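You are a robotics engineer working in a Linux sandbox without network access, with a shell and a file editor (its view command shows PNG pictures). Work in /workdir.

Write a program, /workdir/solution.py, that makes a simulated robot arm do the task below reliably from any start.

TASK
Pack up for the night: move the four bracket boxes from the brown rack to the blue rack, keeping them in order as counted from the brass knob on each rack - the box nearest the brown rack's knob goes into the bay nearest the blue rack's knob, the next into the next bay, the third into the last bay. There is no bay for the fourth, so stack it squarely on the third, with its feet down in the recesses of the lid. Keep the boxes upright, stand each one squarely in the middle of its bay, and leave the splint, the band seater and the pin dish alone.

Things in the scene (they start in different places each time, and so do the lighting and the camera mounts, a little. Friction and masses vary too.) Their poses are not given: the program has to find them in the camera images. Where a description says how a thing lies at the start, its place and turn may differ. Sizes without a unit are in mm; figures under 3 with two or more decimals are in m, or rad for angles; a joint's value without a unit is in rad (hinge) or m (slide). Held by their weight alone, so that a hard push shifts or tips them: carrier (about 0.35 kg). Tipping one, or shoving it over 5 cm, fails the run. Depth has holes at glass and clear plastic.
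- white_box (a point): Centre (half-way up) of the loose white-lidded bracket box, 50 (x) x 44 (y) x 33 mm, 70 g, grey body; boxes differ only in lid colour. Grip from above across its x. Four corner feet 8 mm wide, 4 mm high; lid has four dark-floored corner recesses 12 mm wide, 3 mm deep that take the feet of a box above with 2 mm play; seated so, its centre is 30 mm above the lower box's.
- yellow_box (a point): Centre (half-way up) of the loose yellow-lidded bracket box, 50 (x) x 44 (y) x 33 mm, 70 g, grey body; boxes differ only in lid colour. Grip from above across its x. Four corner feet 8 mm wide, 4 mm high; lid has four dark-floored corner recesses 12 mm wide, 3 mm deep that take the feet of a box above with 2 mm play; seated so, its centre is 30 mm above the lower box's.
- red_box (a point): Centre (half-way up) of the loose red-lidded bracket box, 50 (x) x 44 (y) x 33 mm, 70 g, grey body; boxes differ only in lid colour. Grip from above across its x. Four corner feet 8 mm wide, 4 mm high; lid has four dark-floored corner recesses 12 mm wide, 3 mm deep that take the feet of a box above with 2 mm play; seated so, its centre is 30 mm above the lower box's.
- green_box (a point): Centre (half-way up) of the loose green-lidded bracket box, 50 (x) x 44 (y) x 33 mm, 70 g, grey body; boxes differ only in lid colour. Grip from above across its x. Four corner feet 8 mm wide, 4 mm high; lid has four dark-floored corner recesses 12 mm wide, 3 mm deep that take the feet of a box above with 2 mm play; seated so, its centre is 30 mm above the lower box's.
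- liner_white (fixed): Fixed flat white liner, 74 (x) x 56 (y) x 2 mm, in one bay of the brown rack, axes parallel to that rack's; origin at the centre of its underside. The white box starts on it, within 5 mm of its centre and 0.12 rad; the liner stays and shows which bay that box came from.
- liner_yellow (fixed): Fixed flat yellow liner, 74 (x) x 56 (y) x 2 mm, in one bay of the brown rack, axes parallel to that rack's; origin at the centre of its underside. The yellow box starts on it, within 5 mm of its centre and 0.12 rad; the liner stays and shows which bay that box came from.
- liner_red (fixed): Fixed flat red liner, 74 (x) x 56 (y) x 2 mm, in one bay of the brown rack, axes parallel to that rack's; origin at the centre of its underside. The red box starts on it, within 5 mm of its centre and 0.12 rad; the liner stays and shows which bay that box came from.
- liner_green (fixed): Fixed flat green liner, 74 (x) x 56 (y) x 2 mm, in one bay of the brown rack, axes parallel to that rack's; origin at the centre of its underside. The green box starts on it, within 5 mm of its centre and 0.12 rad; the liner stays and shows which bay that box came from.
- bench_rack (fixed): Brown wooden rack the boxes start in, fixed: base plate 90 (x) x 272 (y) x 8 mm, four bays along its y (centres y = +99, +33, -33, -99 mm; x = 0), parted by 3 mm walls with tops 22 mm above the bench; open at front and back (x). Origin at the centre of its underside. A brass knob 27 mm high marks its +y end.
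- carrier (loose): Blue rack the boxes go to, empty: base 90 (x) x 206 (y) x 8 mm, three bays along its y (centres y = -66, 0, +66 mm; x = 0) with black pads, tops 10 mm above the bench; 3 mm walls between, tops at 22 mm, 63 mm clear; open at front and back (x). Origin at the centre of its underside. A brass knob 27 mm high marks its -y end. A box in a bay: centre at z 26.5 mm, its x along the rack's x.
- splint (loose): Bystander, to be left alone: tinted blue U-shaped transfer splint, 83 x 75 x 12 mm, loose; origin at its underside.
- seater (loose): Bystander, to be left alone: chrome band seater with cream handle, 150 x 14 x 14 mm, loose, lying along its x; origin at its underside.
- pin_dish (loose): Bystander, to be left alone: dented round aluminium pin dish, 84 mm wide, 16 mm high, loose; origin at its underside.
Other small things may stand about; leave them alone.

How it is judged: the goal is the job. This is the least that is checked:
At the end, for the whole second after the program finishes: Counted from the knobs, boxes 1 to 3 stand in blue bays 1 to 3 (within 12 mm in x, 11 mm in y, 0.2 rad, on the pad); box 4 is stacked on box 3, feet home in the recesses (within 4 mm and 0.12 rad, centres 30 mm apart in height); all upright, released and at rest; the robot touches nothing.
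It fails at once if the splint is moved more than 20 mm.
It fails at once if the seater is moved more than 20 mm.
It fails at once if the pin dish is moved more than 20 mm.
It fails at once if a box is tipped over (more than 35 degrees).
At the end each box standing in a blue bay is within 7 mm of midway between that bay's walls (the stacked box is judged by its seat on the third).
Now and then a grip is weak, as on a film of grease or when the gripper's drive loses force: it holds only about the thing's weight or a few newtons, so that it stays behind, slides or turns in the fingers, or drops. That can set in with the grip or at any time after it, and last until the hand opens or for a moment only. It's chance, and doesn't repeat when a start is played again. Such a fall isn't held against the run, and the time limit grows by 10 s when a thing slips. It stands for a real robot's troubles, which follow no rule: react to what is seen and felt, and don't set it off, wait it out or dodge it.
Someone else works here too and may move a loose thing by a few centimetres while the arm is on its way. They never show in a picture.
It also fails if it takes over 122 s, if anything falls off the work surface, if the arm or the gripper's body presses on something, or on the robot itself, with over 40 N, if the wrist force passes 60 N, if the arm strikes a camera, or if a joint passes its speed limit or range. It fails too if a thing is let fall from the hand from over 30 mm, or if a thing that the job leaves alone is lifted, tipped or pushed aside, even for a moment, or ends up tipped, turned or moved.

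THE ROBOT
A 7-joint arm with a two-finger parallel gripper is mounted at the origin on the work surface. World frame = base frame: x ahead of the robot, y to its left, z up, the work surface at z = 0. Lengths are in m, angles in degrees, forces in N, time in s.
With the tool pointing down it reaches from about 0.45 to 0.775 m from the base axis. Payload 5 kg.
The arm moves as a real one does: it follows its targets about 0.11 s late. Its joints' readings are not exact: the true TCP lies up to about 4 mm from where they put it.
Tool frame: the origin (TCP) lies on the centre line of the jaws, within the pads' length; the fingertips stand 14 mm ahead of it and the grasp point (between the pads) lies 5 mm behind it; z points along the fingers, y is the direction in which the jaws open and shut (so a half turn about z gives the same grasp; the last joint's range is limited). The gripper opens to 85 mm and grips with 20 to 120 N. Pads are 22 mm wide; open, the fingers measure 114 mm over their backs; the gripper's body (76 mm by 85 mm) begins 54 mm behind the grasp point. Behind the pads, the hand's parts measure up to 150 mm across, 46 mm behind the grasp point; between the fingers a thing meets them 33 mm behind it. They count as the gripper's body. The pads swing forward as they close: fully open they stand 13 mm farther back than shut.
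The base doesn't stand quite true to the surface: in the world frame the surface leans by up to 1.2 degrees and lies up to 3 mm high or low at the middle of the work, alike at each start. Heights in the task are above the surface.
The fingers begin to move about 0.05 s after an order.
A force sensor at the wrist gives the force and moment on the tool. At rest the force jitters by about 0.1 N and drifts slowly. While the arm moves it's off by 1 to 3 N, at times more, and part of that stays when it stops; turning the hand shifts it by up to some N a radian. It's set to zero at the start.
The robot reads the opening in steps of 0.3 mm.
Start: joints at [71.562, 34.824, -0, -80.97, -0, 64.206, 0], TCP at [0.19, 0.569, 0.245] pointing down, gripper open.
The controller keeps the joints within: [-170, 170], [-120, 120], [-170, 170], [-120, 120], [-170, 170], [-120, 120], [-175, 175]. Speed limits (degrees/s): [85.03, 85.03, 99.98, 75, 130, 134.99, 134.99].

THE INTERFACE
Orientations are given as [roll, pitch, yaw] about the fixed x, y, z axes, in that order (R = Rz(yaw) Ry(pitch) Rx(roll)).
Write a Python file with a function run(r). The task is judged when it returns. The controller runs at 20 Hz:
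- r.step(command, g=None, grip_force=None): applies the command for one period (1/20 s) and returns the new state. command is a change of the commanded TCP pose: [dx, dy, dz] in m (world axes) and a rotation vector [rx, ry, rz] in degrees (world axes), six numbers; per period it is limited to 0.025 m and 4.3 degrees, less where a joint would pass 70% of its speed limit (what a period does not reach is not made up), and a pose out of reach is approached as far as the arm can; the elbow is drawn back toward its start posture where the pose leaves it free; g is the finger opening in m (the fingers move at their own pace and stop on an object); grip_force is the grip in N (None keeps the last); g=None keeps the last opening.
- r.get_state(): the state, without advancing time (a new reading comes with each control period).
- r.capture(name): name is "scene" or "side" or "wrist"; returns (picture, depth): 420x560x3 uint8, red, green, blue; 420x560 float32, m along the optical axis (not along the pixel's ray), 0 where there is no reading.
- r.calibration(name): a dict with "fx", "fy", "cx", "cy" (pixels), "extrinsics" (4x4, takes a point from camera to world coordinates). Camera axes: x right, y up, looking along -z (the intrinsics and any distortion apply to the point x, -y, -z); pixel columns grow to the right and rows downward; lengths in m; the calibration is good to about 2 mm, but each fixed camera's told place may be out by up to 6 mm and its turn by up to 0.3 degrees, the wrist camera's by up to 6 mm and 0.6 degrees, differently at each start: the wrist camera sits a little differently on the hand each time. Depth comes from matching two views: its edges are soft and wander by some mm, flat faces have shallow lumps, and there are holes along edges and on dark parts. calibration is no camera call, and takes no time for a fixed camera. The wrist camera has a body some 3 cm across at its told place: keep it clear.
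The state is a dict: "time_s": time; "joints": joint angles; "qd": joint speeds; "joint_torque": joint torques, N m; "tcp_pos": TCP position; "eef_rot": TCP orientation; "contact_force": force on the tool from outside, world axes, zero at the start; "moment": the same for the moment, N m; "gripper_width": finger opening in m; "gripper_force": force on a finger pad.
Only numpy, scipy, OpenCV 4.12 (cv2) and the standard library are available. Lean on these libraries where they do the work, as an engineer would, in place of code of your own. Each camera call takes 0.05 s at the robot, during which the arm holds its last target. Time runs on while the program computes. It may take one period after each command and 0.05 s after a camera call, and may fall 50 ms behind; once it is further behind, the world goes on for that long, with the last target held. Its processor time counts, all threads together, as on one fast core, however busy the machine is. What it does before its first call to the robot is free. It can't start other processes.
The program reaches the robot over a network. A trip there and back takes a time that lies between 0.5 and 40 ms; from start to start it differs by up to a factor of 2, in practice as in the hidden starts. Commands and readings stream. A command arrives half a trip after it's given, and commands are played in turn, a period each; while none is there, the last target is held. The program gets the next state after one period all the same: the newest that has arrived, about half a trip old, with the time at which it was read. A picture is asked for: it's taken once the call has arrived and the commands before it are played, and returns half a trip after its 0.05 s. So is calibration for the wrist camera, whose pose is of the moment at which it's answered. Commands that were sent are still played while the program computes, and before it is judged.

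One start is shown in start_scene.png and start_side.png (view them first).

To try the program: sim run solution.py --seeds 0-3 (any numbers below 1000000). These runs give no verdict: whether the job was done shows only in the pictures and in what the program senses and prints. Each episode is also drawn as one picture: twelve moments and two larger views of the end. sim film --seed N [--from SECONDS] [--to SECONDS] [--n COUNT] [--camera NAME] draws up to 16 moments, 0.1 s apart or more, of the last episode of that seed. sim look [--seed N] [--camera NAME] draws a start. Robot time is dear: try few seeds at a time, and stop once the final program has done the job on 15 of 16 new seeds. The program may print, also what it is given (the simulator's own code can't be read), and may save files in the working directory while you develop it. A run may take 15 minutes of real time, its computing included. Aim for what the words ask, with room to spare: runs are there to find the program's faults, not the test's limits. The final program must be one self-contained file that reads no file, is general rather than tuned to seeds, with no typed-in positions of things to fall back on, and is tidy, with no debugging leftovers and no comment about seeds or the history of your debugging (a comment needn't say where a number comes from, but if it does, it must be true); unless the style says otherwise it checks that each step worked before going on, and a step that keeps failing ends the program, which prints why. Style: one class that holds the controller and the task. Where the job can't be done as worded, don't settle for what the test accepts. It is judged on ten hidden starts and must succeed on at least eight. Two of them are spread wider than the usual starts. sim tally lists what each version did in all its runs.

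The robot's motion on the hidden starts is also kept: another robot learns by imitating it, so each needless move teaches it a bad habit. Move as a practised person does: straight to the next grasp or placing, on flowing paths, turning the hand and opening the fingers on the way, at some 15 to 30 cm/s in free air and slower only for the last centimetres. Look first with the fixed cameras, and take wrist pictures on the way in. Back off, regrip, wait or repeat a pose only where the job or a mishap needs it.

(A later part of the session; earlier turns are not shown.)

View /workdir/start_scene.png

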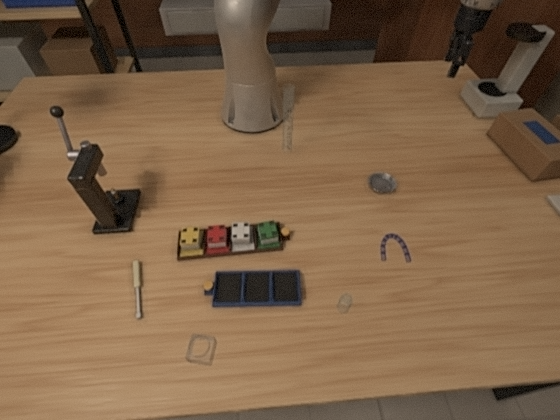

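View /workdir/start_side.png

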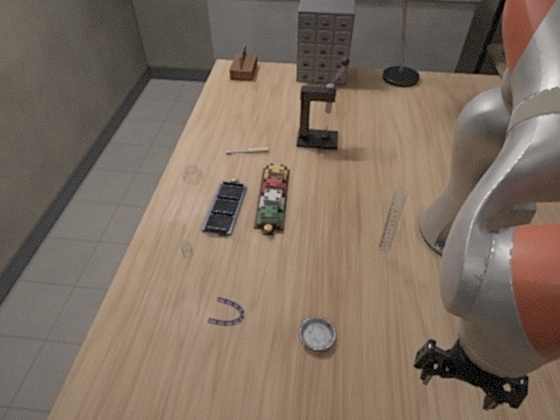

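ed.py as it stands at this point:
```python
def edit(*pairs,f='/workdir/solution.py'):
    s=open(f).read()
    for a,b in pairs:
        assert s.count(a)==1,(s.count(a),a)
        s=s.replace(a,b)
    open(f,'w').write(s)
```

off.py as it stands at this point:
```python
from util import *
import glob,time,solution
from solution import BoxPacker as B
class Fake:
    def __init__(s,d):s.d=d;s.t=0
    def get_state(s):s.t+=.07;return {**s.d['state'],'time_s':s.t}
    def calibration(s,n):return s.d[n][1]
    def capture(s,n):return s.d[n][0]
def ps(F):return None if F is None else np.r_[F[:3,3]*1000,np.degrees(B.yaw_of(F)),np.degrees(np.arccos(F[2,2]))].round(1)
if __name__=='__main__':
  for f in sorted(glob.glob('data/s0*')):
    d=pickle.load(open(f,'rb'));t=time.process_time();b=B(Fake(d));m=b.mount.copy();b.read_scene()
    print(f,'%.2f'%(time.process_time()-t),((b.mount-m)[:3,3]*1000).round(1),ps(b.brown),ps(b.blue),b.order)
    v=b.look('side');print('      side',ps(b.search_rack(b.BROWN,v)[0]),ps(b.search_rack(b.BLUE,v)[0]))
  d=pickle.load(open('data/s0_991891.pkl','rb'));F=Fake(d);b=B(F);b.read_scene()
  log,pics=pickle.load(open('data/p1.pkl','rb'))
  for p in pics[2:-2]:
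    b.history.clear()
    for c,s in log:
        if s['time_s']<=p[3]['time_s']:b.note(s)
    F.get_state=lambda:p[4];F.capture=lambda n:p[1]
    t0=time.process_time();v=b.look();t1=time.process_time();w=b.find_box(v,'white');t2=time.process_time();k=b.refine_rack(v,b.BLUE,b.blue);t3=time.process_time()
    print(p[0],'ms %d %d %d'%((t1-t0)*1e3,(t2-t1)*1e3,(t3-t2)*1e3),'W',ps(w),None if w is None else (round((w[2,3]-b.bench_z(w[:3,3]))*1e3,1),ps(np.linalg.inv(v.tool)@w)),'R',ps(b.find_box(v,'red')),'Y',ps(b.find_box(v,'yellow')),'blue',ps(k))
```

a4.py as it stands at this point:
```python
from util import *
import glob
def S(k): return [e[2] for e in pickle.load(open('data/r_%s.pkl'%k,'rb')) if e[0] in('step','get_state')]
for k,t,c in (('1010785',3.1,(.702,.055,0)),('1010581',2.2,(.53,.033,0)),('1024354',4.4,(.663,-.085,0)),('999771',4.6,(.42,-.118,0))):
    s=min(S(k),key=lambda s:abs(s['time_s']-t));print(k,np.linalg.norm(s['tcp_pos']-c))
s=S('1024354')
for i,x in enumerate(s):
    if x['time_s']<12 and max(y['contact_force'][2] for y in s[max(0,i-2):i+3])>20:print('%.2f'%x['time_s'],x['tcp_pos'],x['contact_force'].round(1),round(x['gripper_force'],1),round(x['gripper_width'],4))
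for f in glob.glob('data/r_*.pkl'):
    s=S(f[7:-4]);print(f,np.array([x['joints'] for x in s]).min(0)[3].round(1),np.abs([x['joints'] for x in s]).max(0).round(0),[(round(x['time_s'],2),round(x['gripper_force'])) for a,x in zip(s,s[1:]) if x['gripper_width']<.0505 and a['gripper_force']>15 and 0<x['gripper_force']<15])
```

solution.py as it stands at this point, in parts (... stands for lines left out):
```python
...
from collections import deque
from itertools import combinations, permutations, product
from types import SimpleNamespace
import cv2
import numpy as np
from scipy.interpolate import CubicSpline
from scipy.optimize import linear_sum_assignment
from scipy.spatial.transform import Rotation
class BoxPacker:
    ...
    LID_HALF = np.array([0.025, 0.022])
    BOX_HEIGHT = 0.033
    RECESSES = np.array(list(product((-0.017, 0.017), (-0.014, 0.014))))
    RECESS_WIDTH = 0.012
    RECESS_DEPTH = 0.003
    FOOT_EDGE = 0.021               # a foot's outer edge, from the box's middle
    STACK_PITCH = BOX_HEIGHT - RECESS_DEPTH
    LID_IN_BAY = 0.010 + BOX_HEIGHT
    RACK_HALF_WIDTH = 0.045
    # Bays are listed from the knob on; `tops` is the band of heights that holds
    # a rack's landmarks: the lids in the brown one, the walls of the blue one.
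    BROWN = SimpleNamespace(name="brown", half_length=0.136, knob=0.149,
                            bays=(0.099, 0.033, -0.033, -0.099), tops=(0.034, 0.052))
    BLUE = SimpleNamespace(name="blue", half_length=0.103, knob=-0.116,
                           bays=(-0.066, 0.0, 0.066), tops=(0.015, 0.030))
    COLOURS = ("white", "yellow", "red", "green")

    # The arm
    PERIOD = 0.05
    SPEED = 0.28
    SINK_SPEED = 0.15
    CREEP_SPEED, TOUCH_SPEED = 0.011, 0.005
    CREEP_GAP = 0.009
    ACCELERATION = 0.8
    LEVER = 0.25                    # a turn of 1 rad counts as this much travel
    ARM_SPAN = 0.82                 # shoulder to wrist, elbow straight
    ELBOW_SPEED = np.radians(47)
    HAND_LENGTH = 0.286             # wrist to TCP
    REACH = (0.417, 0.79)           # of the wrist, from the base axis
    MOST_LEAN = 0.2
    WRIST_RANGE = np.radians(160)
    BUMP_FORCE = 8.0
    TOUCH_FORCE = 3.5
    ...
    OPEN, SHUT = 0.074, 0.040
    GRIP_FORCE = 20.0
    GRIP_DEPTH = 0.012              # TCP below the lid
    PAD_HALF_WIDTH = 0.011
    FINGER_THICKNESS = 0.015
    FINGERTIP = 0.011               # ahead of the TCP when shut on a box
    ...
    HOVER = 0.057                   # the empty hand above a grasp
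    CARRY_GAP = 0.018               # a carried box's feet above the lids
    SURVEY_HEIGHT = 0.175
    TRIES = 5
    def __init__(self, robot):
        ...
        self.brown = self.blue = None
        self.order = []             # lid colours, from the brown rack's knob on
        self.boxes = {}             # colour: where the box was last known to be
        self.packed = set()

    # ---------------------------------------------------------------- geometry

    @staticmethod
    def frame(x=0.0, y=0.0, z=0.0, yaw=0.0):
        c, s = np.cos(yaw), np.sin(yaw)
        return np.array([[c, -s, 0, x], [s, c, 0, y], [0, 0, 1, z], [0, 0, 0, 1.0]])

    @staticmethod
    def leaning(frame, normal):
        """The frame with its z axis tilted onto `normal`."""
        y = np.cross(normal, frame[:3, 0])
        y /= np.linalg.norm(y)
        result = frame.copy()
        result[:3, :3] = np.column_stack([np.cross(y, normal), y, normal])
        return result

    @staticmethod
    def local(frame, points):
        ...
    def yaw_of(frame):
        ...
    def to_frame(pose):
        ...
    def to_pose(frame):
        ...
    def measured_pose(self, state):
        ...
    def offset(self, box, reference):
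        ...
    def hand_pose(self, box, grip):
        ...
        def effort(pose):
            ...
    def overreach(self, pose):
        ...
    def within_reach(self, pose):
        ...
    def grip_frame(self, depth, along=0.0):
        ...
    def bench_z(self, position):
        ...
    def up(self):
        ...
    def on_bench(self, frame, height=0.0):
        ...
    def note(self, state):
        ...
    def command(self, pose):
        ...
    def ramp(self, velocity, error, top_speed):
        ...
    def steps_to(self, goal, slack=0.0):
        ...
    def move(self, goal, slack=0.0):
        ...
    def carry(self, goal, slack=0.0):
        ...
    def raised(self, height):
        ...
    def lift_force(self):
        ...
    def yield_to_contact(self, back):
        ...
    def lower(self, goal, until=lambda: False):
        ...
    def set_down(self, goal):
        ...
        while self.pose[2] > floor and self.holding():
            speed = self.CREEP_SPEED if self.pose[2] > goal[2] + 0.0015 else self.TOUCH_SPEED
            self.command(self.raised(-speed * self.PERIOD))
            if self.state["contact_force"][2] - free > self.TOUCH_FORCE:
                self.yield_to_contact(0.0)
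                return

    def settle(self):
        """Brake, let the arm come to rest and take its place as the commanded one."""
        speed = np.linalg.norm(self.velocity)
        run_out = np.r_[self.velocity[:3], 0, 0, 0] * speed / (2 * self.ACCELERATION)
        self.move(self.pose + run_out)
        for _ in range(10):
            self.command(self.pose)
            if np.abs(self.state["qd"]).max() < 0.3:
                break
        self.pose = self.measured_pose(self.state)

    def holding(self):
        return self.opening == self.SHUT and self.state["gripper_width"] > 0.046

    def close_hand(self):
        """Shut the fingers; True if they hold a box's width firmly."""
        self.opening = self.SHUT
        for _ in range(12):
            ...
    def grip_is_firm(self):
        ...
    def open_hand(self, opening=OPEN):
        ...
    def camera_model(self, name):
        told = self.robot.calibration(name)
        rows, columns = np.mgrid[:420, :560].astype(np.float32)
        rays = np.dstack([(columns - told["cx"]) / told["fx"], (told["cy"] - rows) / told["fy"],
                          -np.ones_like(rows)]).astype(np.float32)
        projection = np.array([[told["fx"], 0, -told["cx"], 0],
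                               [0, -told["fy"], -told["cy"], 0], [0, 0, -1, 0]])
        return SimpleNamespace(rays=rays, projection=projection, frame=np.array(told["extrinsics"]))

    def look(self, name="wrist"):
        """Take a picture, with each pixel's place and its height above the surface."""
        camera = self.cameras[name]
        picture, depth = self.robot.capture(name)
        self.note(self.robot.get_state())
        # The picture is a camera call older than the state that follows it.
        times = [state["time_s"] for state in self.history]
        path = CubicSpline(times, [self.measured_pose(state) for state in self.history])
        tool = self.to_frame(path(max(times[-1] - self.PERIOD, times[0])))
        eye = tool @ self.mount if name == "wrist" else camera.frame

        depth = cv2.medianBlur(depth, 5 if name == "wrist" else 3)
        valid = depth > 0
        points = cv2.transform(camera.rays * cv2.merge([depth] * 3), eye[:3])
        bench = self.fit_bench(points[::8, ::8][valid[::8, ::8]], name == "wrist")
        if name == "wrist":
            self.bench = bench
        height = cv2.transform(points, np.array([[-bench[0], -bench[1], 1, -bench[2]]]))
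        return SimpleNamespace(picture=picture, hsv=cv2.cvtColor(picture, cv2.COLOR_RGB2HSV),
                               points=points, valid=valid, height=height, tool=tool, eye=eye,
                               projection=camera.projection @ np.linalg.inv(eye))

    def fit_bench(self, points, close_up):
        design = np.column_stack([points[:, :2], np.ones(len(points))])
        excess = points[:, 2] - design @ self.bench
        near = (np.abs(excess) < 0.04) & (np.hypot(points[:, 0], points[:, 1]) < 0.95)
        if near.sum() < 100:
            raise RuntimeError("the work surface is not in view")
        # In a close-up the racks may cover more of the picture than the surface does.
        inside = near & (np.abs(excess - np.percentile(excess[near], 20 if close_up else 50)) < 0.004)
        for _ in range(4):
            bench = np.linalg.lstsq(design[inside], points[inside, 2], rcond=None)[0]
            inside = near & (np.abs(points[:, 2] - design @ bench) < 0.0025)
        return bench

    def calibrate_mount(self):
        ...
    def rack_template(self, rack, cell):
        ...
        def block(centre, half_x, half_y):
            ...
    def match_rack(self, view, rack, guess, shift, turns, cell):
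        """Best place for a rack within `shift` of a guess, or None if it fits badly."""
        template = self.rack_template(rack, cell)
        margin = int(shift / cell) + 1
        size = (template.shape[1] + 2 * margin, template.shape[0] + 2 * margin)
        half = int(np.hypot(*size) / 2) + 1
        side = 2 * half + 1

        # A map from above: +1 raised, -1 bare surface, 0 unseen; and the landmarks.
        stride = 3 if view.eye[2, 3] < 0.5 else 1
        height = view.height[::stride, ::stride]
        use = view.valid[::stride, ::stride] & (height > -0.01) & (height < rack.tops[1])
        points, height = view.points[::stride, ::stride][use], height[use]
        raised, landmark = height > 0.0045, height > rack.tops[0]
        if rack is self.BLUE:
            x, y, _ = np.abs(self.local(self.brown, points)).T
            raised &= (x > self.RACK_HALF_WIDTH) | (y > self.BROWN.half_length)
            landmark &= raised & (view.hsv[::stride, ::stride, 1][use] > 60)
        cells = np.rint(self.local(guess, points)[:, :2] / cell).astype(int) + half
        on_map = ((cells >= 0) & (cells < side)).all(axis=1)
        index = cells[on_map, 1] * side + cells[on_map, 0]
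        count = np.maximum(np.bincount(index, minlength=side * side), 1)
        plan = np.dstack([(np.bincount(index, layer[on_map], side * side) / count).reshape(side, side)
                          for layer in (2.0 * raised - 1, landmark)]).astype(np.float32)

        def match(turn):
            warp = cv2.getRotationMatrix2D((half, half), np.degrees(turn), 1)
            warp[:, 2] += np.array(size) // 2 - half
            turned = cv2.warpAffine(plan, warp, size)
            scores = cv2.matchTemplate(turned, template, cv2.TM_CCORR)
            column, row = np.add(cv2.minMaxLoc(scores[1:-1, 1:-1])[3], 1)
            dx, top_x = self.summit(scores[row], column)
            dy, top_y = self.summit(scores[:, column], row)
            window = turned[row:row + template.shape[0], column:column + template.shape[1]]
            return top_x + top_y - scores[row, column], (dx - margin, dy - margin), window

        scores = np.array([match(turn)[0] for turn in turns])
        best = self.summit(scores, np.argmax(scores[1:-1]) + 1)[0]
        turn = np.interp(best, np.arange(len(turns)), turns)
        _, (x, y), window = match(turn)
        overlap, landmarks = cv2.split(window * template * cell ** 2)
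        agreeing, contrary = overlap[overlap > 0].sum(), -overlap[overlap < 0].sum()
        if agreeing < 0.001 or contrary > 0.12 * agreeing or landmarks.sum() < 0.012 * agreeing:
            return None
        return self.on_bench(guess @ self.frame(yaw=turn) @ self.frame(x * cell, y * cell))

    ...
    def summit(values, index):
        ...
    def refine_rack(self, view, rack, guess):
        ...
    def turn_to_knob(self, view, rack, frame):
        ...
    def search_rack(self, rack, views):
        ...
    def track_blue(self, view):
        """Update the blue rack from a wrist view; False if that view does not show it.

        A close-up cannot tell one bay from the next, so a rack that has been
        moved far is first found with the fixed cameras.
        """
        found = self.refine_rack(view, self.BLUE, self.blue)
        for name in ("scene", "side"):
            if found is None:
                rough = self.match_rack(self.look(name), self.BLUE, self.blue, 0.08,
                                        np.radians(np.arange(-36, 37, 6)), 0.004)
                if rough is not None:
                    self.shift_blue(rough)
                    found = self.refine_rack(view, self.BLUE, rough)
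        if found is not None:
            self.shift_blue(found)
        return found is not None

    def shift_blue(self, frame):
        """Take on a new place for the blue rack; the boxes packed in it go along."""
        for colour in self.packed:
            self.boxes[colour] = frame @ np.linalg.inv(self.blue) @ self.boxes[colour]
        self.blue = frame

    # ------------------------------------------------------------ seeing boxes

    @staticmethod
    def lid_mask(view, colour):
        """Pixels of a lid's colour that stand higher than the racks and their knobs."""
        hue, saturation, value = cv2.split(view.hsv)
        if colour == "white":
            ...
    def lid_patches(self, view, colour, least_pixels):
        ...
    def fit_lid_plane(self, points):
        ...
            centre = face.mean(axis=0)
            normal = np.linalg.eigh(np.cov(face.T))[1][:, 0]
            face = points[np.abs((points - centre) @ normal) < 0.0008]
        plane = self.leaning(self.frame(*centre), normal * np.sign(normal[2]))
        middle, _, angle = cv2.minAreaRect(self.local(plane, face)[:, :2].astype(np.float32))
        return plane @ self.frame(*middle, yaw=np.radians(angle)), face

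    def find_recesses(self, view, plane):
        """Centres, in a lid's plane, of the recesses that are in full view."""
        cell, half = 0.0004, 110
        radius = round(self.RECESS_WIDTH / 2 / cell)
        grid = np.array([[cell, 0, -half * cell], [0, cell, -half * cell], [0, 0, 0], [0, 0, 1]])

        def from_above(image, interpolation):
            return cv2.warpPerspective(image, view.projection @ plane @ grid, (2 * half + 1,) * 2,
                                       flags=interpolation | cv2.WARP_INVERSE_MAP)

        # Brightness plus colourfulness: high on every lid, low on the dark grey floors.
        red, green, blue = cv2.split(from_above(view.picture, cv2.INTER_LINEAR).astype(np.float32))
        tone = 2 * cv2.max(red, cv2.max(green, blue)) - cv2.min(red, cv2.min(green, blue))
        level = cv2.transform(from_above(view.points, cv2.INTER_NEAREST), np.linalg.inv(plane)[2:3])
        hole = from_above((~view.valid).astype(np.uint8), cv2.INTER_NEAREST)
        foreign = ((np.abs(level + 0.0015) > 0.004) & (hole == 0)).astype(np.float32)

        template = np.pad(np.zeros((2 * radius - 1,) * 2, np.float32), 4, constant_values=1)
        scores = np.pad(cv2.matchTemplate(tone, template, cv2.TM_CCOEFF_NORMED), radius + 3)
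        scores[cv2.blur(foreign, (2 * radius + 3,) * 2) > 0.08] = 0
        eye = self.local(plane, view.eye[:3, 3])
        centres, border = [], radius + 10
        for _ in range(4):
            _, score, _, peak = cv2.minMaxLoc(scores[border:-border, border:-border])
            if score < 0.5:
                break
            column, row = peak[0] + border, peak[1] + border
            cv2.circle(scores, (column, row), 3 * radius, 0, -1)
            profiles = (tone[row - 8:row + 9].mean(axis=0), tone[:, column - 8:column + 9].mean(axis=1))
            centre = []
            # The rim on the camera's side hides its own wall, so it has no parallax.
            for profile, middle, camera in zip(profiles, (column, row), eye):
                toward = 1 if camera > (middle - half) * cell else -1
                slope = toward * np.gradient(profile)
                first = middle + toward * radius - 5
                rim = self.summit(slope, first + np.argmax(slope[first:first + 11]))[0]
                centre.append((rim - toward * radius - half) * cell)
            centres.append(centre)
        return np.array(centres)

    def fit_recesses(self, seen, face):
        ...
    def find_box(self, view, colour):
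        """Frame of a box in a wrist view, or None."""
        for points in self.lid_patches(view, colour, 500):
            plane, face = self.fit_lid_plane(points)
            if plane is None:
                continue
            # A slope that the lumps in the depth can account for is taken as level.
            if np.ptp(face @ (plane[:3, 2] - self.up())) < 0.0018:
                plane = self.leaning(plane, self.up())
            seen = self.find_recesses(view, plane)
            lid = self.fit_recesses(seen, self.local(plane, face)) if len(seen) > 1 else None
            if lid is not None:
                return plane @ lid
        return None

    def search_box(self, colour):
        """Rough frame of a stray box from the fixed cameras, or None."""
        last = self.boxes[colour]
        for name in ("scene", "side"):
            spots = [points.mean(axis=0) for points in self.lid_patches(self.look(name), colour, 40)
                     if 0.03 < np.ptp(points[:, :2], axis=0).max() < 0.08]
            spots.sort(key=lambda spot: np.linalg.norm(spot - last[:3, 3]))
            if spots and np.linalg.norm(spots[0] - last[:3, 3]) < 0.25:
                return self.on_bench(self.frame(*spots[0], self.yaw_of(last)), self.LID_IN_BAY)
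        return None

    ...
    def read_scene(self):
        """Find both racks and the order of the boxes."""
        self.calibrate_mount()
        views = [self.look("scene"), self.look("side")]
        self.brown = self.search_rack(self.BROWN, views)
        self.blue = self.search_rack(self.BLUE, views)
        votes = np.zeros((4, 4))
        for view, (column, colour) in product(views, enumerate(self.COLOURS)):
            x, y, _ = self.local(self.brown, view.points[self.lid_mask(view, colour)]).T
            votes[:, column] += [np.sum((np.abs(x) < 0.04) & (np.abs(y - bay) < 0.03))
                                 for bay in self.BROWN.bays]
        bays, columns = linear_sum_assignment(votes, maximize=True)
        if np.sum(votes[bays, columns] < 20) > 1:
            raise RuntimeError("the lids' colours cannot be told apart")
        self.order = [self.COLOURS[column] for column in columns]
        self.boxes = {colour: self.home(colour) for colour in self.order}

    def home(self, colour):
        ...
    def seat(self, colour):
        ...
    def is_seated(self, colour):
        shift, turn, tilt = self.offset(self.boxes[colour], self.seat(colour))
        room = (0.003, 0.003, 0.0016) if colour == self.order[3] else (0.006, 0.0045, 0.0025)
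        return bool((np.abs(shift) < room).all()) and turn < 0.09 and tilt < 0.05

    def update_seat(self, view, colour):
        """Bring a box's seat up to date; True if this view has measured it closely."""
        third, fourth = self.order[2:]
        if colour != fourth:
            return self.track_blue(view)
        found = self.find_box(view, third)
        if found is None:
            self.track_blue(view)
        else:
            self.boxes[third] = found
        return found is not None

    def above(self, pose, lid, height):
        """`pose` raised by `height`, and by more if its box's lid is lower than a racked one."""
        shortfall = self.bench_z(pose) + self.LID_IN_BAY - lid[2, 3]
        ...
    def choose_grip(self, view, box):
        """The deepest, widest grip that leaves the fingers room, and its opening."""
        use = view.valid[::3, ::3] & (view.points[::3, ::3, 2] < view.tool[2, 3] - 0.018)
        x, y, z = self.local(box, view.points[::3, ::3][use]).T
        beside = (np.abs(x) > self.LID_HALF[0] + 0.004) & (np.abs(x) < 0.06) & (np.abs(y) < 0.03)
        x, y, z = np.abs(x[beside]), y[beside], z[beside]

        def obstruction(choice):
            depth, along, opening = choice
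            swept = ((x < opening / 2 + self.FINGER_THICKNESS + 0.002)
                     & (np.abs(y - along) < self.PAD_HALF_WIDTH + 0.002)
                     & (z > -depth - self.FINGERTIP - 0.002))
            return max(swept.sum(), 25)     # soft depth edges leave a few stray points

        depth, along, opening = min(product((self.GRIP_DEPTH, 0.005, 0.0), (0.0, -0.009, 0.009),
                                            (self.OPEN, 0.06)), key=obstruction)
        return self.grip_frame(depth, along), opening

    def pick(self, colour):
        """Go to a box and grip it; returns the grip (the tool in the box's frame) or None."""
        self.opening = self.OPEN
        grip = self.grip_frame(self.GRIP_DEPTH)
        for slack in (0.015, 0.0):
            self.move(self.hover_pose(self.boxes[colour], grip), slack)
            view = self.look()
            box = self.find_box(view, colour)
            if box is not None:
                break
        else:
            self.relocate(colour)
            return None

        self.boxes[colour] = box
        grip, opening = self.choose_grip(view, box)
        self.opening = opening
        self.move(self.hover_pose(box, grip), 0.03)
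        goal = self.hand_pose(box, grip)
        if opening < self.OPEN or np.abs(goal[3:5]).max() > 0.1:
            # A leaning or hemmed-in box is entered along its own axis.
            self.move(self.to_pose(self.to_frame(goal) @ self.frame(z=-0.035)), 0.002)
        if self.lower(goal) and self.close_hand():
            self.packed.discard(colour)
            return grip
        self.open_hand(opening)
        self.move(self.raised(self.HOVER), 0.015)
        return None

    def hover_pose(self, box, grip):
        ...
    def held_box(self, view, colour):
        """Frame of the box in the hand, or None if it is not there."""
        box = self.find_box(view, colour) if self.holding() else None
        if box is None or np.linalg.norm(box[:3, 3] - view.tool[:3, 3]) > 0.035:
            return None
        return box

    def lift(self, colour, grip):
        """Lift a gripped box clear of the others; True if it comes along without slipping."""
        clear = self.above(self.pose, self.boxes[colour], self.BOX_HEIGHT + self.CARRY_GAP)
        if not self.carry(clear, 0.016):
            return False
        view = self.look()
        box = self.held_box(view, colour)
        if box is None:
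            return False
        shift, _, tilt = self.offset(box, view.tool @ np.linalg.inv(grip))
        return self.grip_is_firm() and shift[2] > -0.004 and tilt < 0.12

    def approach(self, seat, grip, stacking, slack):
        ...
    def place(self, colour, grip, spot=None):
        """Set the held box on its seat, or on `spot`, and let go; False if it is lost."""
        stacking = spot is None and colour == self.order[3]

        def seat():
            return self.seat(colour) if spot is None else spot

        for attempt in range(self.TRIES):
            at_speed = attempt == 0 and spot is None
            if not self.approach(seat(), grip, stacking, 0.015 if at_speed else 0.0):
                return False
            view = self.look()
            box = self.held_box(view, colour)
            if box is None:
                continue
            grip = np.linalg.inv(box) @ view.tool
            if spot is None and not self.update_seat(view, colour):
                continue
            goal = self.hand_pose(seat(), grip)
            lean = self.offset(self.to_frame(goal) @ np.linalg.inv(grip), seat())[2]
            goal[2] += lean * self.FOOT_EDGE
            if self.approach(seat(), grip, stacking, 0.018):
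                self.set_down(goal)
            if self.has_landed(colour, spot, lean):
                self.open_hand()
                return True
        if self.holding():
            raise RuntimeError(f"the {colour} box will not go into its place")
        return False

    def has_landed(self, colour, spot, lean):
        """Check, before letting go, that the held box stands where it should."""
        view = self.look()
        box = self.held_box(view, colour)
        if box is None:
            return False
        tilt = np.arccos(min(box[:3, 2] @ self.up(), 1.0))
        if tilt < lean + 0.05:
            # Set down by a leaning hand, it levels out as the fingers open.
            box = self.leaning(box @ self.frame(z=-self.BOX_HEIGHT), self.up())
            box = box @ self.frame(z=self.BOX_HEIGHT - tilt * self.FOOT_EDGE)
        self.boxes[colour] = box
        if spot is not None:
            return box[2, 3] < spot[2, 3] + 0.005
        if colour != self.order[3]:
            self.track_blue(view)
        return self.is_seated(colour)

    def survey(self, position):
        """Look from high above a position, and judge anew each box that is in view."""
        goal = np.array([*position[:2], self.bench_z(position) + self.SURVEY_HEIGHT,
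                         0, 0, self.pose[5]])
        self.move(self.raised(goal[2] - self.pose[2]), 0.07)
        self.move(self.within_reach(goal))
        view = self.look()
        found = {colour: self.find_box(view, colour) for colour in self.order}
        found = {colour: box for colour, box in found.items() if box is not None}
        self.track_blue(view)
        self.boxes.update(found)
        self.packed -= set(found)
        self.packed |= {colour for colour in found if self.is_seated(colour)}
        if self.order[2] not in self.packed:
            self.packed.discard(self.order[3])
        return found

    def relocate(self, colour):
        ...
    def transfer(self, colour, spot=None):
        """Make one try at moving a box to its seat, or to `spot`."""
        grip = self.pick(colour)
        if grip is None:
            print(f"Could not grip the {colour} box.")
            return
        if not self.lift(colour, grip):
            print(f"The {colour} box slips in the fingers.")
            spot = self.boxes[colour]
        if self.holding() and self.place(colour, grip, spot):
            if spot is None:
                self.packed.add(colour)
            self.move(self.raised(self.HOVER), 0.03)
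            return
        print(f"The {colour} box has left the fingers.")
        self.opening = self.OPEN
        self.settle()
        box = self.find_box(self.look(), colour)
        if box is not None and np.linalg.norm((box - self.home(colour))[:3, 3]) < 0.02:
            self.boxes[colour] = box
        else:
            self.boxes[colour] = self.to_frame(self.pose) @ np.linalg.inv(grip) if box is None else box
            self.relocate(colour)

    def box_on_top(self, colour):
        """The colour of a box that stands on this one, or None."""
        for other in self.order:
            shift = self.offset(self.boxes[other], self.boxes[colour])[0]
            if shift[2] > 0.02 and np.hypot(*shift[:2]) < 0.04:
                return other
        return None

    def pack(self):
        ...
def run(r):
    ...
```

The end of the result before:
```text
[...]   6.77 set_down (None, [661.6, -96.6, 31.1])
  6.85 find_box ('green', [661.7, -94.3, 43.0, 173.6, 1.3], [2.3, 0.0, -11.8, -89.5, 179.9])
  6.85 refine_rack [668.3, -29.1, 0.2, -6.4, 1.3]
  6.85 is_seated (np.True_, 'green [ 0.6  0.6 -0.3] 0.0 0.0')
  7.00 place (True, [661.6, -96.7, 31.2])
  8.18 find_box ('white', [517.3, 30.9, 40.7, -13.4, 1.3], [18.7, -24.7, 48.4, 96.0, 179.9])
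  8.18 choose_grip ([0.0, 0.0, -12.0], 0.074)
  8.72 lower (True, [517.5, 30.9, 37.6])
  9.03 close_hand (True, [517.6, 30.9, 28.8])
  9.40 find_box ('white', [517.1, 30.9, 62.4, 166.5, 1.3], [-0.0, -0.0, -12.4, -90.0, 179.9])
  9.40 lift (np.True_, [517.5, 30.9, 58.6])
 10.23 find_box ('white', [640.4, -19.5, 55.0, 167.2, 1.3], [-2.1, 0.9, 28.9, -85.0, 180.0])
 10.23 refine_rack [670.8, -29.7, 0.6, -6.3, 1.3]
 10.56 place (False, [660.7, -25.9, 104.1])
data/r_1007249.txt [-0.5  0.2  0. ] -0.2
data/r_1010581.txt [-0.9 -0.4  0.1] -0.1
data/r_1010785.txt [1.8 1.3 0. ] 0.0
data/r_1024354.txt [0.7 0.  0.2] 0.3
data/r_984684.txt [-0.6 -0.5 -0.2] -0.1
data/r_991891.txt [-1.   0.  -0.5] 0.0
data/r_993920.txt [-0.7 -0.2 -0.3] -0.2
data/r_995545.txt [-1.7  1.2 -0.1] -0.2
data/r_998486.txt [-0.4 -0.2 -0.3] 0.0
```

```bash
cd /workdir; python3 - <<'E'
from ed import edit
s=open('solution.py').read()
def between(a,b): i=s.index(a);return s[i:s.index(b,i)]
edit(
('''        tool = self.to_frame(path(max(times[-1] - self.PERIOD, times[0])))
''','''        moment = max(times[-1] - self.PERIOD, times[0])
        tool, still = self.to_frame(path(moment)), np.linalg.norm(path(moment, 1)[:3]) < 0.04
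'''),
('projection=camera.projection @ np.linalg.inv(eye))','still=still, projection=camera.projection @ np.linalg.inv(eye))'),
(between('    def settle(','    def holding('),
'''    def settle(self):
        """Brake, and let the lagging arm come to rest."""
        speed = np.linalg.norm(self.velocity)
        self.move(self.pose + np.r_[self.velocity[:3], 0, 0, 0] * speed / (2 * self.ACCELERATION))
        for _ in range(10):
            self.command(self.pose)
            if np.abs(self.state["qd"]).max() < 0.5:
                break
        # Travel that the controller cut short is not made up, so go on from where the arm is.
        if np.linalg.norm(self.state["tcp_pos"] - self.pose[:3]) > 0.0007:
            self.pose = self.measured_pose(self.state)

'''),
('''                    self.shift_blue(rough)
''','''                    for colour in self.packed:
                        self.boxes[colour] = rough @ np.linalg.inv(self.blue) @ self.boxes[colour]
                    self.blue = rough
'''),
(between('            self.shift_blue(found)','    # ------------------------------------------------------------ seeing boxes'),
'''            self.blue = found
        return found is not None

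'''),
('''            self.track_blue(view)
        else:
            self.boxes[third] = found
        return found is not None
''','''            self.track_blue(view)
            return False
        # Motion blur can use up the play of the feet. A picture taken on the move only
        # confirms that the third box still stands where it was set down.
        if not view.still and self.distance(found, self.boxes[third]) < 0.004:
            return True
        self.boxes[third] = found
        return view.still
'''),
('''    @staticmethod
    def yaw_of(''','''    @staticmethod
    def distance(frame, other):
        return np.linalg.norm(frame[:3, 3] - other[:3, 3])

    @staticmethod
    def yaw_of('''),
('''        room = (0.003, 0.003, 0.0016) if colour == self.order[3] else (0.006, 0.0045, 0.0025)
''','''        # On the stack it is the height that tells whether the feet are home.
        room = (0.004, 0.004, 0.0015) if colour == self.order[3] else (0.007, 0.0045, 0.0025)
'''),
('''        if box is None or np.linalg.norm(box[:3, 3] - view.tool[:3, 3]) > 0.035:
            return None
        return box
''','''        if box is None:
            return None
        x, y, z = self.local(view.tool, box[:3, 3])
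        return box if abs(x) < 0.03 and abs(y) < 0.006 and z < self.FINGERTIP + 0.002 else None
'''),
('''            at_speed = attempt == 0 and spot is None
            if not self.approach(seat(), grip, stacking, 0.015 if at_speed else 0.0):
                return False
''','''            at_speed = attempt == 0 and spot is None
            if not self.approach(seat(), grip, stacking, 0.015 if at_speed else 0.0):
                return False
            if attempt:
                self.settle()
'''),
('''        if self.holding():
            raise RuntimeError(f"the {colour} box will''','''        if self.holding() and self.state["gripper_force"] > 0.1:
            raise RuntimeError(f"the {colour} box will'''),
('spot[2, 3] + 0.005','spot[2, 3] + 0.01'),
('''        depth, along, opening = min(product((self.GRIP_DEPTH, 0.005, 0.0), (0.0, -0.009, 0.009),
                                            (self.OPEN, 0.06)), key=obstruction)
''','''        choice = min(product((self.GRIP_DEPTH, 0.005, 0.0), (0.0, -0.009, 0.009),
                             (self.OPEN, 0.058)), key=obstruction)
        if obstruction(choice) > 70:
            raise RuntimeError("there is no room for the fingers beside the box")
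        depth, along, opening = choice
'''),
('''        self.move(self.within_reach(goal))
''','''        self.move(self.within_reach(goal))
        self.settle()
'''),
('''        self.boxes.update(found)
        self.packed -= set(found)
''','''        for colour, box in found.items():
            # A packed box was measured more closely when it was set down.
            if colour not in self.packed or self.distance(box, self.boxes[colour]) > 0.002:
                self.boxes[colour] = box
        self.packed -= set(found)
'''),
(between('''        self.opening = self.OPEN
        self.settle()''','    def box_on_top'),
'''        self.opening = self.OPEN
        lost_at = self.history[0]["tcp_pos"]
        if np.hypot(*(lost_at - origin[:3, 3])[:2]) < 0.012:
            self.boxes[colour] = origin
            self.settle()
        else:
            self.boxes[colour] = self.frame(*lost_at, self.yaw_of(origin))
            self.relocate(colour)

'''),
('''        if not self.lift(colour, grip):
''','''        origin = self.boxes[colour]
        if not self.lift(colour, grip):
'''),
('            spot = self.boxes[colour]\n','            spot = origin\n'),
)
E
cat > replay.py <<'E'
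from off import *
import sys,copy,collections
def views(f):
    ev=pickle.load(open(f,'rb'));cal={e[1][0]:e[2] for e in ev if e[0]=='calibration'}
    class R:pass
    r=R();r.get_state=lambda:ev[0][2];r.calibration=lambda n:cal[n];b=B(r);first=True
    for i,e in enumerate(ev):
        if e[0]=='step':b.note(e[2])
        if e[0]=='capture' and i+1<len(ev):
            r.capture=lambda n:e[2];r.get_state=lambda:ev[i+1][2]
            if first:b.calibrate_mount();first=False
            else:yield b,e[1][0],b.look(e[1][0])
AUG={'dark':lambda p:p*.6,'bright':lambda p:p*1.45,'warm':lambda p:p*[1.1,1,.85],'cool':lambda p:p*[.88,1,1.15],'green':lambda p:p*[.92,1.05,.95],'haze':lambda p:p*.8+40}
def aug(v,k):
    w=copy.copy(v);w.picture=np.clip(AUG[k](v.picture.astype(float)),0,255).astype(np.uint8);w.hsv=cv2.cvtColor(w.picture,cv2.COLOR_RGB2HSV);return w
if __name__=='__main__':
  miss=collections.Counter();tot=collections.Counter();hs=collections.defaultdict(list)
  for f in sorted(glob.glob('data/r_*.pkl')):
    for b,n,v in views(f):
        if n!='wrist':continue
        for c in B.COLOURS:
            o=b.find_box(v,c)
            if o is None or np.hypot(*b.local(v.tool,o[:3,3])[:2])>.045:continue
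            tot[c]+=1;q=b.local(o,v.points[::2,::2]);m=(abs(q[...,2])<.001)&(((abs(q[...,0])<.022)&(abs(q[...,1])<.005))|((abs(q[...,0])<.008)&(abs(q[...,1])<.02)))
            h=v.hsv[::2,::2][m].astype(int);h[:,0]=(h[:,0]+20)%180-20;hs[c].append(np.percentile(h,[10,50,90],axis=0))
            for k in AUG:
                p=b.find_box(aug(v,k),c)
                if p is None or b.distance(p,o)>.001 or b.offset(p,o)[2]>.02:miss[c,k,p is None]+=1
  print(tot,miss)
  for c in hs:h=np.array(hs[c]);print(c,h[:,0].min(0),h[:,1].min(0),h[:,1].max(0),h[:,2].max(0))
E
OPENBLAS_NUM_THREADS=1 python3 replay.py; grep -h choose_grip data/r_*.txt | cut -c8- | sort | uniq -c
```

```text
     45 choose_grip ([0.0, 0.0, -12.0], 0.074)
      2 choose_grip ([0.0, 0.0, -5.0], 0.074)
Traceback (most recent call last):
  File "/workdir/replay.py", line 25, in <module>
    h=v.hsv[::2,::2][m].astype(int);h[:,0]=(h[:,0]+20)%180-20;hs[c].append(np.percentile(h,[10,50,90],axis=0))
                                                                           ~~~~~~~~~~~~~^^^^^^^^^^^^^^^^^^^^^
IndexError: index 0 is out of bounds for axis 0 with size 0
```

```bash
cd /workdir; python3 - <<'E'
from ed import edit
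edit(("            h=v.hsv[::2","            if m.sum()<400:print('odd',f,b.state['time_s'],c,ps(o),m.sum());continue\n            h=v.hsv[::2"),f='/workdir/replay.py')
E
OPENBLAS_NUM_THREADS=1 python3 replay.py
```

```text
odd data/r_1007249.pkl 5.0417 white [ 560.3 -150.5   91.8  173.6    0.6] 0
odd data/r_1007249.pkl 10.35 white [569.2 -98.3  91.7 174.4   0.6] 0
odd data/r_1007249.pkl 11.5167 white [ 581.6 -121.4   39.4  174.9    0.7] 0
odd data/r_1010581.pkl 24.7833 yellow [ 538.6  138.8   29.2 -167.4   81.5] 166
odd data/r_1010785.pkl 3.8917 white [513.9  89.9  31.9  -8.7  89.9] 191
odd data/r_1010785.pkl 22.65 white [729.1  67.   44.7  -7.6   1.1] 223
odd data/r_1024354.pkl 9.475 white [644.3 -54.8  93.5 177.7   1.1] 0
odd data/r_1024354.pkl 10.1417 white [671.  -76.7  40.5 177.8   1.1] 0
odd data/r_1024354.pkl 12.525 white [520.4 -11.1  60.2 178.3   1.1] 0
odd data/r_1024354.pkl 16.8917 white [ 527.5  -74.9   60.1 -177.2    1.1] 0
odd data/r_1024354.pkl 17.7083 white [647.9 -34.8  97.  178.2   1.1] 0
odd data/r_984684.pkl 5.8417 white [ 408.2   88.2   37.5 -174.9    1. ] 0
odd data/r_984684.pkl 10.4083 white [402.1 153.7  37.6   5.8   1. ] 0
odd data/r_986812.pkl 5.1167 white [639.5 -68.3  94.5 173.9   1.2] 0
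odd data/r_986812.pkl 6.85 white [661.5 -95.6  40.5 173.9   1.3] 0
odd data/r_991891.pkl 9.1667 white [ 604.6   87.    90.8 -178.     0.3] 0
odd data/r_991891.pkl 10.1917 white [ 633.2   82.2   41.2 -175.8    0.4] 0
odd data/r_991891.pkl 12.8083 white [454.8  61.8  32.7 172.4  90. ] 186
odd data/r_993920.pkl 19.6583 white [714.4 176.8  26.9 177.   89.6] 392
odd data/r_995545.pkl 19.125 white [426.9 150.4  94.2 179.2   0.7] 0
odd data/r_995545.pkl 20.8417 green [ 399.4  211.6   22.2 -154.    83.8] 88
odd data/r_995595.pkl 6.8917 white [ 720.9 -113.    41.1 -174.1    0.5] 0
odd data/r_995595.pkl 13.825 white [ 641.2  -52.6   60.6 -176.7    0.5] 0
odd data/r_995595.pkl 18.3833 red [ 545.9 -150.4   44.6  149.7   40.9] 86
odd data/r_998486.pkl 5.6333 white [468.8  29.1  90.4 173.1   0.8] 0
odd data/r_998486.pkl 7.0667 white [440.4  24.9  37.5 172.4   0.9] 0
odd data/r_998486.pkl 10.9667 white [480.5  76.2  90.  172.8   0.9] 0
odd data/r_998486.pkl 12.1 white [449.4  90.8  37.6 172.1   0.9] 0
odd data/r_998486.pkl 14.9583 white [667.  -60.2  33.8  -8.4  89.4] 156
odd data/r_998486.pkl 23.4583 yellow [461.3 179.3  33.   88.9  84. ] 257
odd data/r_998486.pkl 26.4083 white [440.5  24.9  70.7 172.3   0.8] 0
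Counter({'white': 86, 'red': 56, 'yellow': 54, 'green': 52}) Counter({('white', 'warm', True): 59, ('yellow', 'cool', False): 5, ('yellow', 'cool', True): 4, ('yellow', 'bright', True): 3, ('white', 'dark', True): 2, ('white', 'cool', False): 2, ('white', 'haze', False): 2, ('yellow', 'warm', False): 2, ('green', 'dark', False): 2, ('green', 'warm', True): 2, ('green', 'cool', True): 2, ('green', 'green', True): 2, ('green', 'haze', True): 2, ('green', 'haze', False): 2, ('white', 'bright', False): 1, ('white', 'bright', True): 1, ('white', 'green', False): 1, ('white', 'cool', True): 1, ('white', 'green', True): 1, ('green', 'bright', True): 1, ('white', 'haze', True): 1})
green [ 2. 40. 56.] [15. 47. 64.] [ 58.  93. 167.] [ 58.  130.6 177. ]
white [ 0.  7. 36.] [15. 14. 99.] [113.  49. 231.] [120.  90. 239.]
yellow [19. 97. 84.] [ 19. 101.  96.] [ 24. 131. 240.] [ 25. 134. 242.]
red [  1. 120.  83.] [  1. 127. 105.] [  2. 154. 226.] [  3. 157. 230.]
```

```bash
cd /workdir; cp solution.py old.py; python3 - <<'E'
from ed import edit
s=open('solution.py').read()
def between(a,b): i=s.index(a);return s[i:s.index(b,i)]
edit(
('''    COLOURS = ("white", "yellow", "red", "green")
''','''    # A lid's red and its blue, each over its green.
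    COLOURS = {"white": (1.04, 0.95), "yellow": (1.16, 0.63), "red": (2.0, 1.0), "green": (0.78, 0.78)}
'''),
('points=points, valid=valid, height=height, tool=tool, eye=eye,\n                               still=still, ',
 'depth=depth, valid=valid, points=points, height=height, tool=tool,\n                               eye=eye, still=still, '),
(between('    @staticmethod\n    def lid_mask(','    def find_recesses('),
'''    def colour_misfit(self, pixels):
        """How unlike each lid colour the pixels are."""
        red, green, blue = np.median(pixels, axis=0) + 1.0
        ratios = np.array([red, blue]) / green / list(self.COLOURS.values())
        return np.linalg.norm(np.log(ratios), axis=1)

    def lid_patches(self, view, colour, least_pixels):
        """Point sets that may be a box's lid, largest first.

        They face up, stand higher than the racks' knobs and have the lid's size and colour.
        """
        rise = cv2.magnitude(*(cv2.Sobel(view.height, -1, *order, ksize=5, scale=1 / 128)
                               for order in ((1, 0), (0, 1))))
        mask = (rise < view.pixel_size) & (view.height > 0.029) & (view.height < 0.16)
        mask = cv2.morphologyEx(mask.astype(np.uint8), cv2.MORPH_OPEN, np.ones((3, 3), np.uint8))
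        _, labels, stats, _ = cv2.connectedComponentsWithStats(mask, connectivity=4)
        for label in 1 + np.argsort(-stats[1:, cv2.CC_STAT_AREA]):
            left, top, width, height, area = stats[label]
            if area < least_pixels:
                return
            window = np.s_[top:top + height, left:left + width]
            patch, stride = labels[window] == label, area // 1500 + 1
            points = view.points[window][patch][::stride].astype(float)
            likeliest = self.colour_misfit(view.picture[window][patch][::stride]).argmin()
            if list(self.COLOURS)[likeliest] == colour and 0.025 < np.ptp(points, axis=0).max() < 0.12:
                yield points

    def fit_lid_plane(self, points):
        """A frame on the largest flat face among the points, and that face's points."""
        a, b, c = points[self.rng.choice(len(points), size=(3, 40), replace=False)]
        normals = np.cross(b - a, c - a)
        near = np.abs(np.einsum("ij,kj->ik", points, normals) - (a * normals).sum(axis=1)) \\
            < 0.0008 * np.linalg.norm(normals, axis=1)
        face = points[near[:, near.sum(axis=0).argmax()]]
        for _ in range(2):
            centre = face.mean(axis=0)
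            normal = np.linalg.eigh(np.cov(face.T))[1][:, 0]
            face = points[np.abs((points - centre) @ normal) < 0.0008]
        normal *= np.sign(normal[2])
        # A slope that the lumps in the depth can account for is taken as level.
        if np.ptp(face @ (normal - self.up())) < 0.0018:
            normal = self.up()
        return self.leaning(self.frame(*centre), normal), face

    def rectify(self, view, plane):
        """A lid's plane seen square on: its tone, and where the view is not of the lid."""
        cell, half = self.LID_CELL, self.LID_MAP_HALF
        grid = np.array([[cell, 0, -half * cell], [0, cell, -half * cell], [0, 0, 0], [0, 0, 1]])

        def square_on(image, interpolation):
            return cv2.warpPerspective(image, view.projection @ plane @ grid, (2 * half + 1,) * 2,
                                       flags=interpolation | cv2.WARP_INVERSE_MAP)

        # Brightness plus colourfulness: high on every lid, low on the dark grey floors.
        red, green, blue = cv2.split(square_on(view.picture, cv2.INTER_LINEAR).astype(np.float32))
        tone = 2 * cv2.max(red, cv2.max(green, blue)) - cv2.min(red, cv2.min(green, blue))
        level = cv2.transform(square_on(view.points, cv2.INTER_NEAREST), np.linalg.inv(plane)[2:3])
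        hole = square_on((~view.valid).astype(np.uint8), cv2.INTER_NEAREST)
        return tone, (np.abs(level + self.RECESS_DEPTH / 2) > 0.004) & (hole == 0)

    def square_to_edges(self, view, plane):
        """A lid's plane, turned so that its axes run along the edges on the lid."""
        tone, foreign = self.rectify(view, plane)
        down, right = np.gradient(cv2.GaussianBlur(tone, (0, 0), 2))
        edges = (right + 1j * down)[~foreign]
        return plane @ self.frame(yaw=np.angle(np.sum(edges ** 4 / (np.abs(edges) ** 2 + 1e-6))) / 4)

'''),
(between('        cell, half = 0.0004, 110','        template = np.pad('),
'''        cell, half = self.LID_CELL, self.LID_MAP_HALF
        radius = round(self.RECESS_WIDTH / 2 / cell)
        tone, foreign = self.rectify(view, plane)
'''),
('cv2.blur(foreign, ','cv2.blur(foreign.astype(np.float32), '),
('''    # The job
''','''    # Lids are measured on a square map of cells this wide, this many to each side.
    LID_CELL, LID_MAP_HALF = 0.0004, 115

    # The job
'''),
(between('            if plane is None:\n','            seen = self.find_recesses'),
'''            if plane[2, 2] < 0.75:
                continue
            plane = self.square_to_edges(view, plane)
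'''),
('''self.lid_patches(self.look(name), colour, 40)
                     if 0.03 < np.ptp(points[:, :2], axis=0).max() < 0.08]''','self.lid_patches(self.look(name), colour, 40)]'),
(between('        votes = np.zeros','        self.boxes = {colour: self.home'),
'''        misfit = np.zeros((4, 4))
        for view in views:
            tops = view.valid & (np.abs(view.height - self.LID_IN_BAY) < 0.005)
            x, y, _ = self.local(self.brown, view.points[tops]).T
            for row, bay in enumerate(self.BROWN.bays):
                pixels = view.picture[tops][(np.abs(x) < 0.012) & (np.abs(y - bay) < 0.015)]
                if len(pixels) > 10:
                    misfit[row] += self.colour_misfit(pixels) ** 2
        if not misfit.any(axis=1).all():
            raise RuntimeError("the brown rack does not show four boxes")
        self.order = [list(self.COLOURS)[column] for column in linear_sum_assignment(misfit)[1]]
'''),
('''        return SimpleNamespace(rays=rays, projection=projection, frame=np.array(told["extrinsics"]))''',
'''        return SimpleNamespace(rays=rays, projection=projection, focal=float(told["fx"]),
                               frame=np.array(told["extrinsics"]))'''),
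)
s=open('solution.py').read()
edit((between('        return SimpleNamespace(picture=','    def fit_bench'),
'''        return SimpleNamespace(
            picture=picture, saturation=cv2.cvtColor(picture, cv2.COLOR_RGB2HSV)[..., 1],
            valid=valid, points=points, height=height, pixel_size=depth / camera.focal,
            tool=tool, still=still, eye=eye, projection=camera.projection @ np.linalg.inv(eye))

'''),('view.hsv[::stride, ::stride, 1]','view.saturation[::stride, ::stride]'))
E
cat > rep2.py <<'E'
from replay import *
import old
miss=collections.Counter();tot=collections.Counter();D=[];M=collections.defaultdict(list);T=[]
for f in sorted(glob.glob('data/r_*.pkl')):
    for b,n,v in views(f):
        if n!='wrist':continue
        v.hsv=cv2.cvtColor(v.picture,cv2.COLOR_RGB2HSV);ob=old.BoxPacker.__new__(old.BoxPacker);ob.__dict__=b.__dict__
        for c in B.COLOURS:
            t=time.process_time();o=b.find_box(v,c);T.append(time.process_time()-t);p=ob.find_box(v,c)
            rel=lambda o:None if o is None else b.local(v.tool,o[:3,3]).round(3)
            def lid(o):
                q=b.local(o,v.points[::2,::2]);return (abs(q[...,2])<.001)&(((abs(q[...,0])<.022)&(abs(q[...,1])<.005))|((abs(q[...,0])<.008)&(abs(q[...,1])<.02)))
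            if o is None:
                if p is not None and p[2,2]>.8 and lid(p).sum()>100:print('lost',f,b.state['time_s'],c,rel(p))
                continue
            m=lid(o)
            if m.sum()<150 or o[2,2]<.999:print('odd',f,b.state['time_s'],c,ps(o),rel(o),m.sum())
            if p is not None and b.distance(o,p)<.002:D.append((o-p)[:3,3])
            r=np.median(v.picture[::2,::2][m],axis=0);M[c].append([r[0]/r[1],r[2]/r[1],np.diff(np.sort(b.colour_misfit(r[None]))[:2])[0]])
            if np.hypot(*rel(o)[:2])>.045:continue
            tot[c]+=1
            for k in AUG:
                p=b.find_box(aug(v,k),c)
                if p is None or b.distance(p,o)>.001 or b.offset(p,o)[2]>.02:miss[c,k,p is None]+=1
print(tot,miss,np.mean(D,0)*1e3,np.std(D,0)*1e3,np.percentile(T,[50,99]))
for c in M:print(c,np.percentile(M[c],[0,50,100],axis=0).T.ravel())
E
OPENBLAS_NUM_THREADS=1 python3 rep2.py
```

```text
odd data/r_1010785.pkl 22.65 white [727.5  67.1  44.8  -3.7   6.1] [-0.035 -0.003  0.018] 203
lost data/r_986812.pkl 11.0917 red [-0.031 -0.144  0.085]
odd data/r_995595.pkl 11.9417 green [ 686.6 -115.4   42.6 -174.2    0.5] [-0.067  0.034  0.132] 54
odd data/r_995595.pkl 26.1833 red [ 638.7  -82.3   34.7 -161.6    5. ] [-0.08  -0.082  0.137] 206
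odd data/r_995595.pkl 26.9 red [638.7 -81.8  34.2  18.5   4. ] [-0.013 -0.011  0.07 ] 795
odd data/r_995595.pkl 28.0667 red [ 638.5  -81.8   64.7 -161.3    4.2] [ 0.    -0.    -0.005] 1827
lost data/r_998486.pkl 13.7333 white [-0.045  0.018  0.046]
odd data/r_998486.pkl 24.4333 red [441.   26.   39.8  -7.9   0.9] [-0.132 -0.001  0.13 ] 128
Counter({'white': 58, 'red': 55, 'yellow': 52, 'green': 50}) Counter({('white', 'warm', True): 12, ('white', 'green', True): 6, ('white', 'cool', False): 2, ('white', 'green', False): 2, ('yellow', 'warm', False): 1, ('white', 'dark', False): 1, ('white', 'bright', False): 1, ('white', 'haze', False): 1, ('white', 'bright', True): 1, ('yellow', 'bright', True): 1, ('yellow', 'cool', True): 1}) [-0.0056  0.0184  0.038 ] [0.1085 0.0561 0.0546] [0.0051 0.0135]
green [0.6509 0.7133 1.0602 0.6321 0.6757 0.9337 0.2813 0.3227 0.3384]
yellow [0.7432 1.1835 1.2179 0.589  0.6154 0.6892 0.2896 0.4184 0.4249]
red [1.0723 2.1162 2.3793 0.9157 0.9398 0.9605 0.3091 0.6281 0.648 ]
white [1.     1.0566 1.2742 0.9091 0.9318 0.9879 0.2039 0.3239 0.3424]
```

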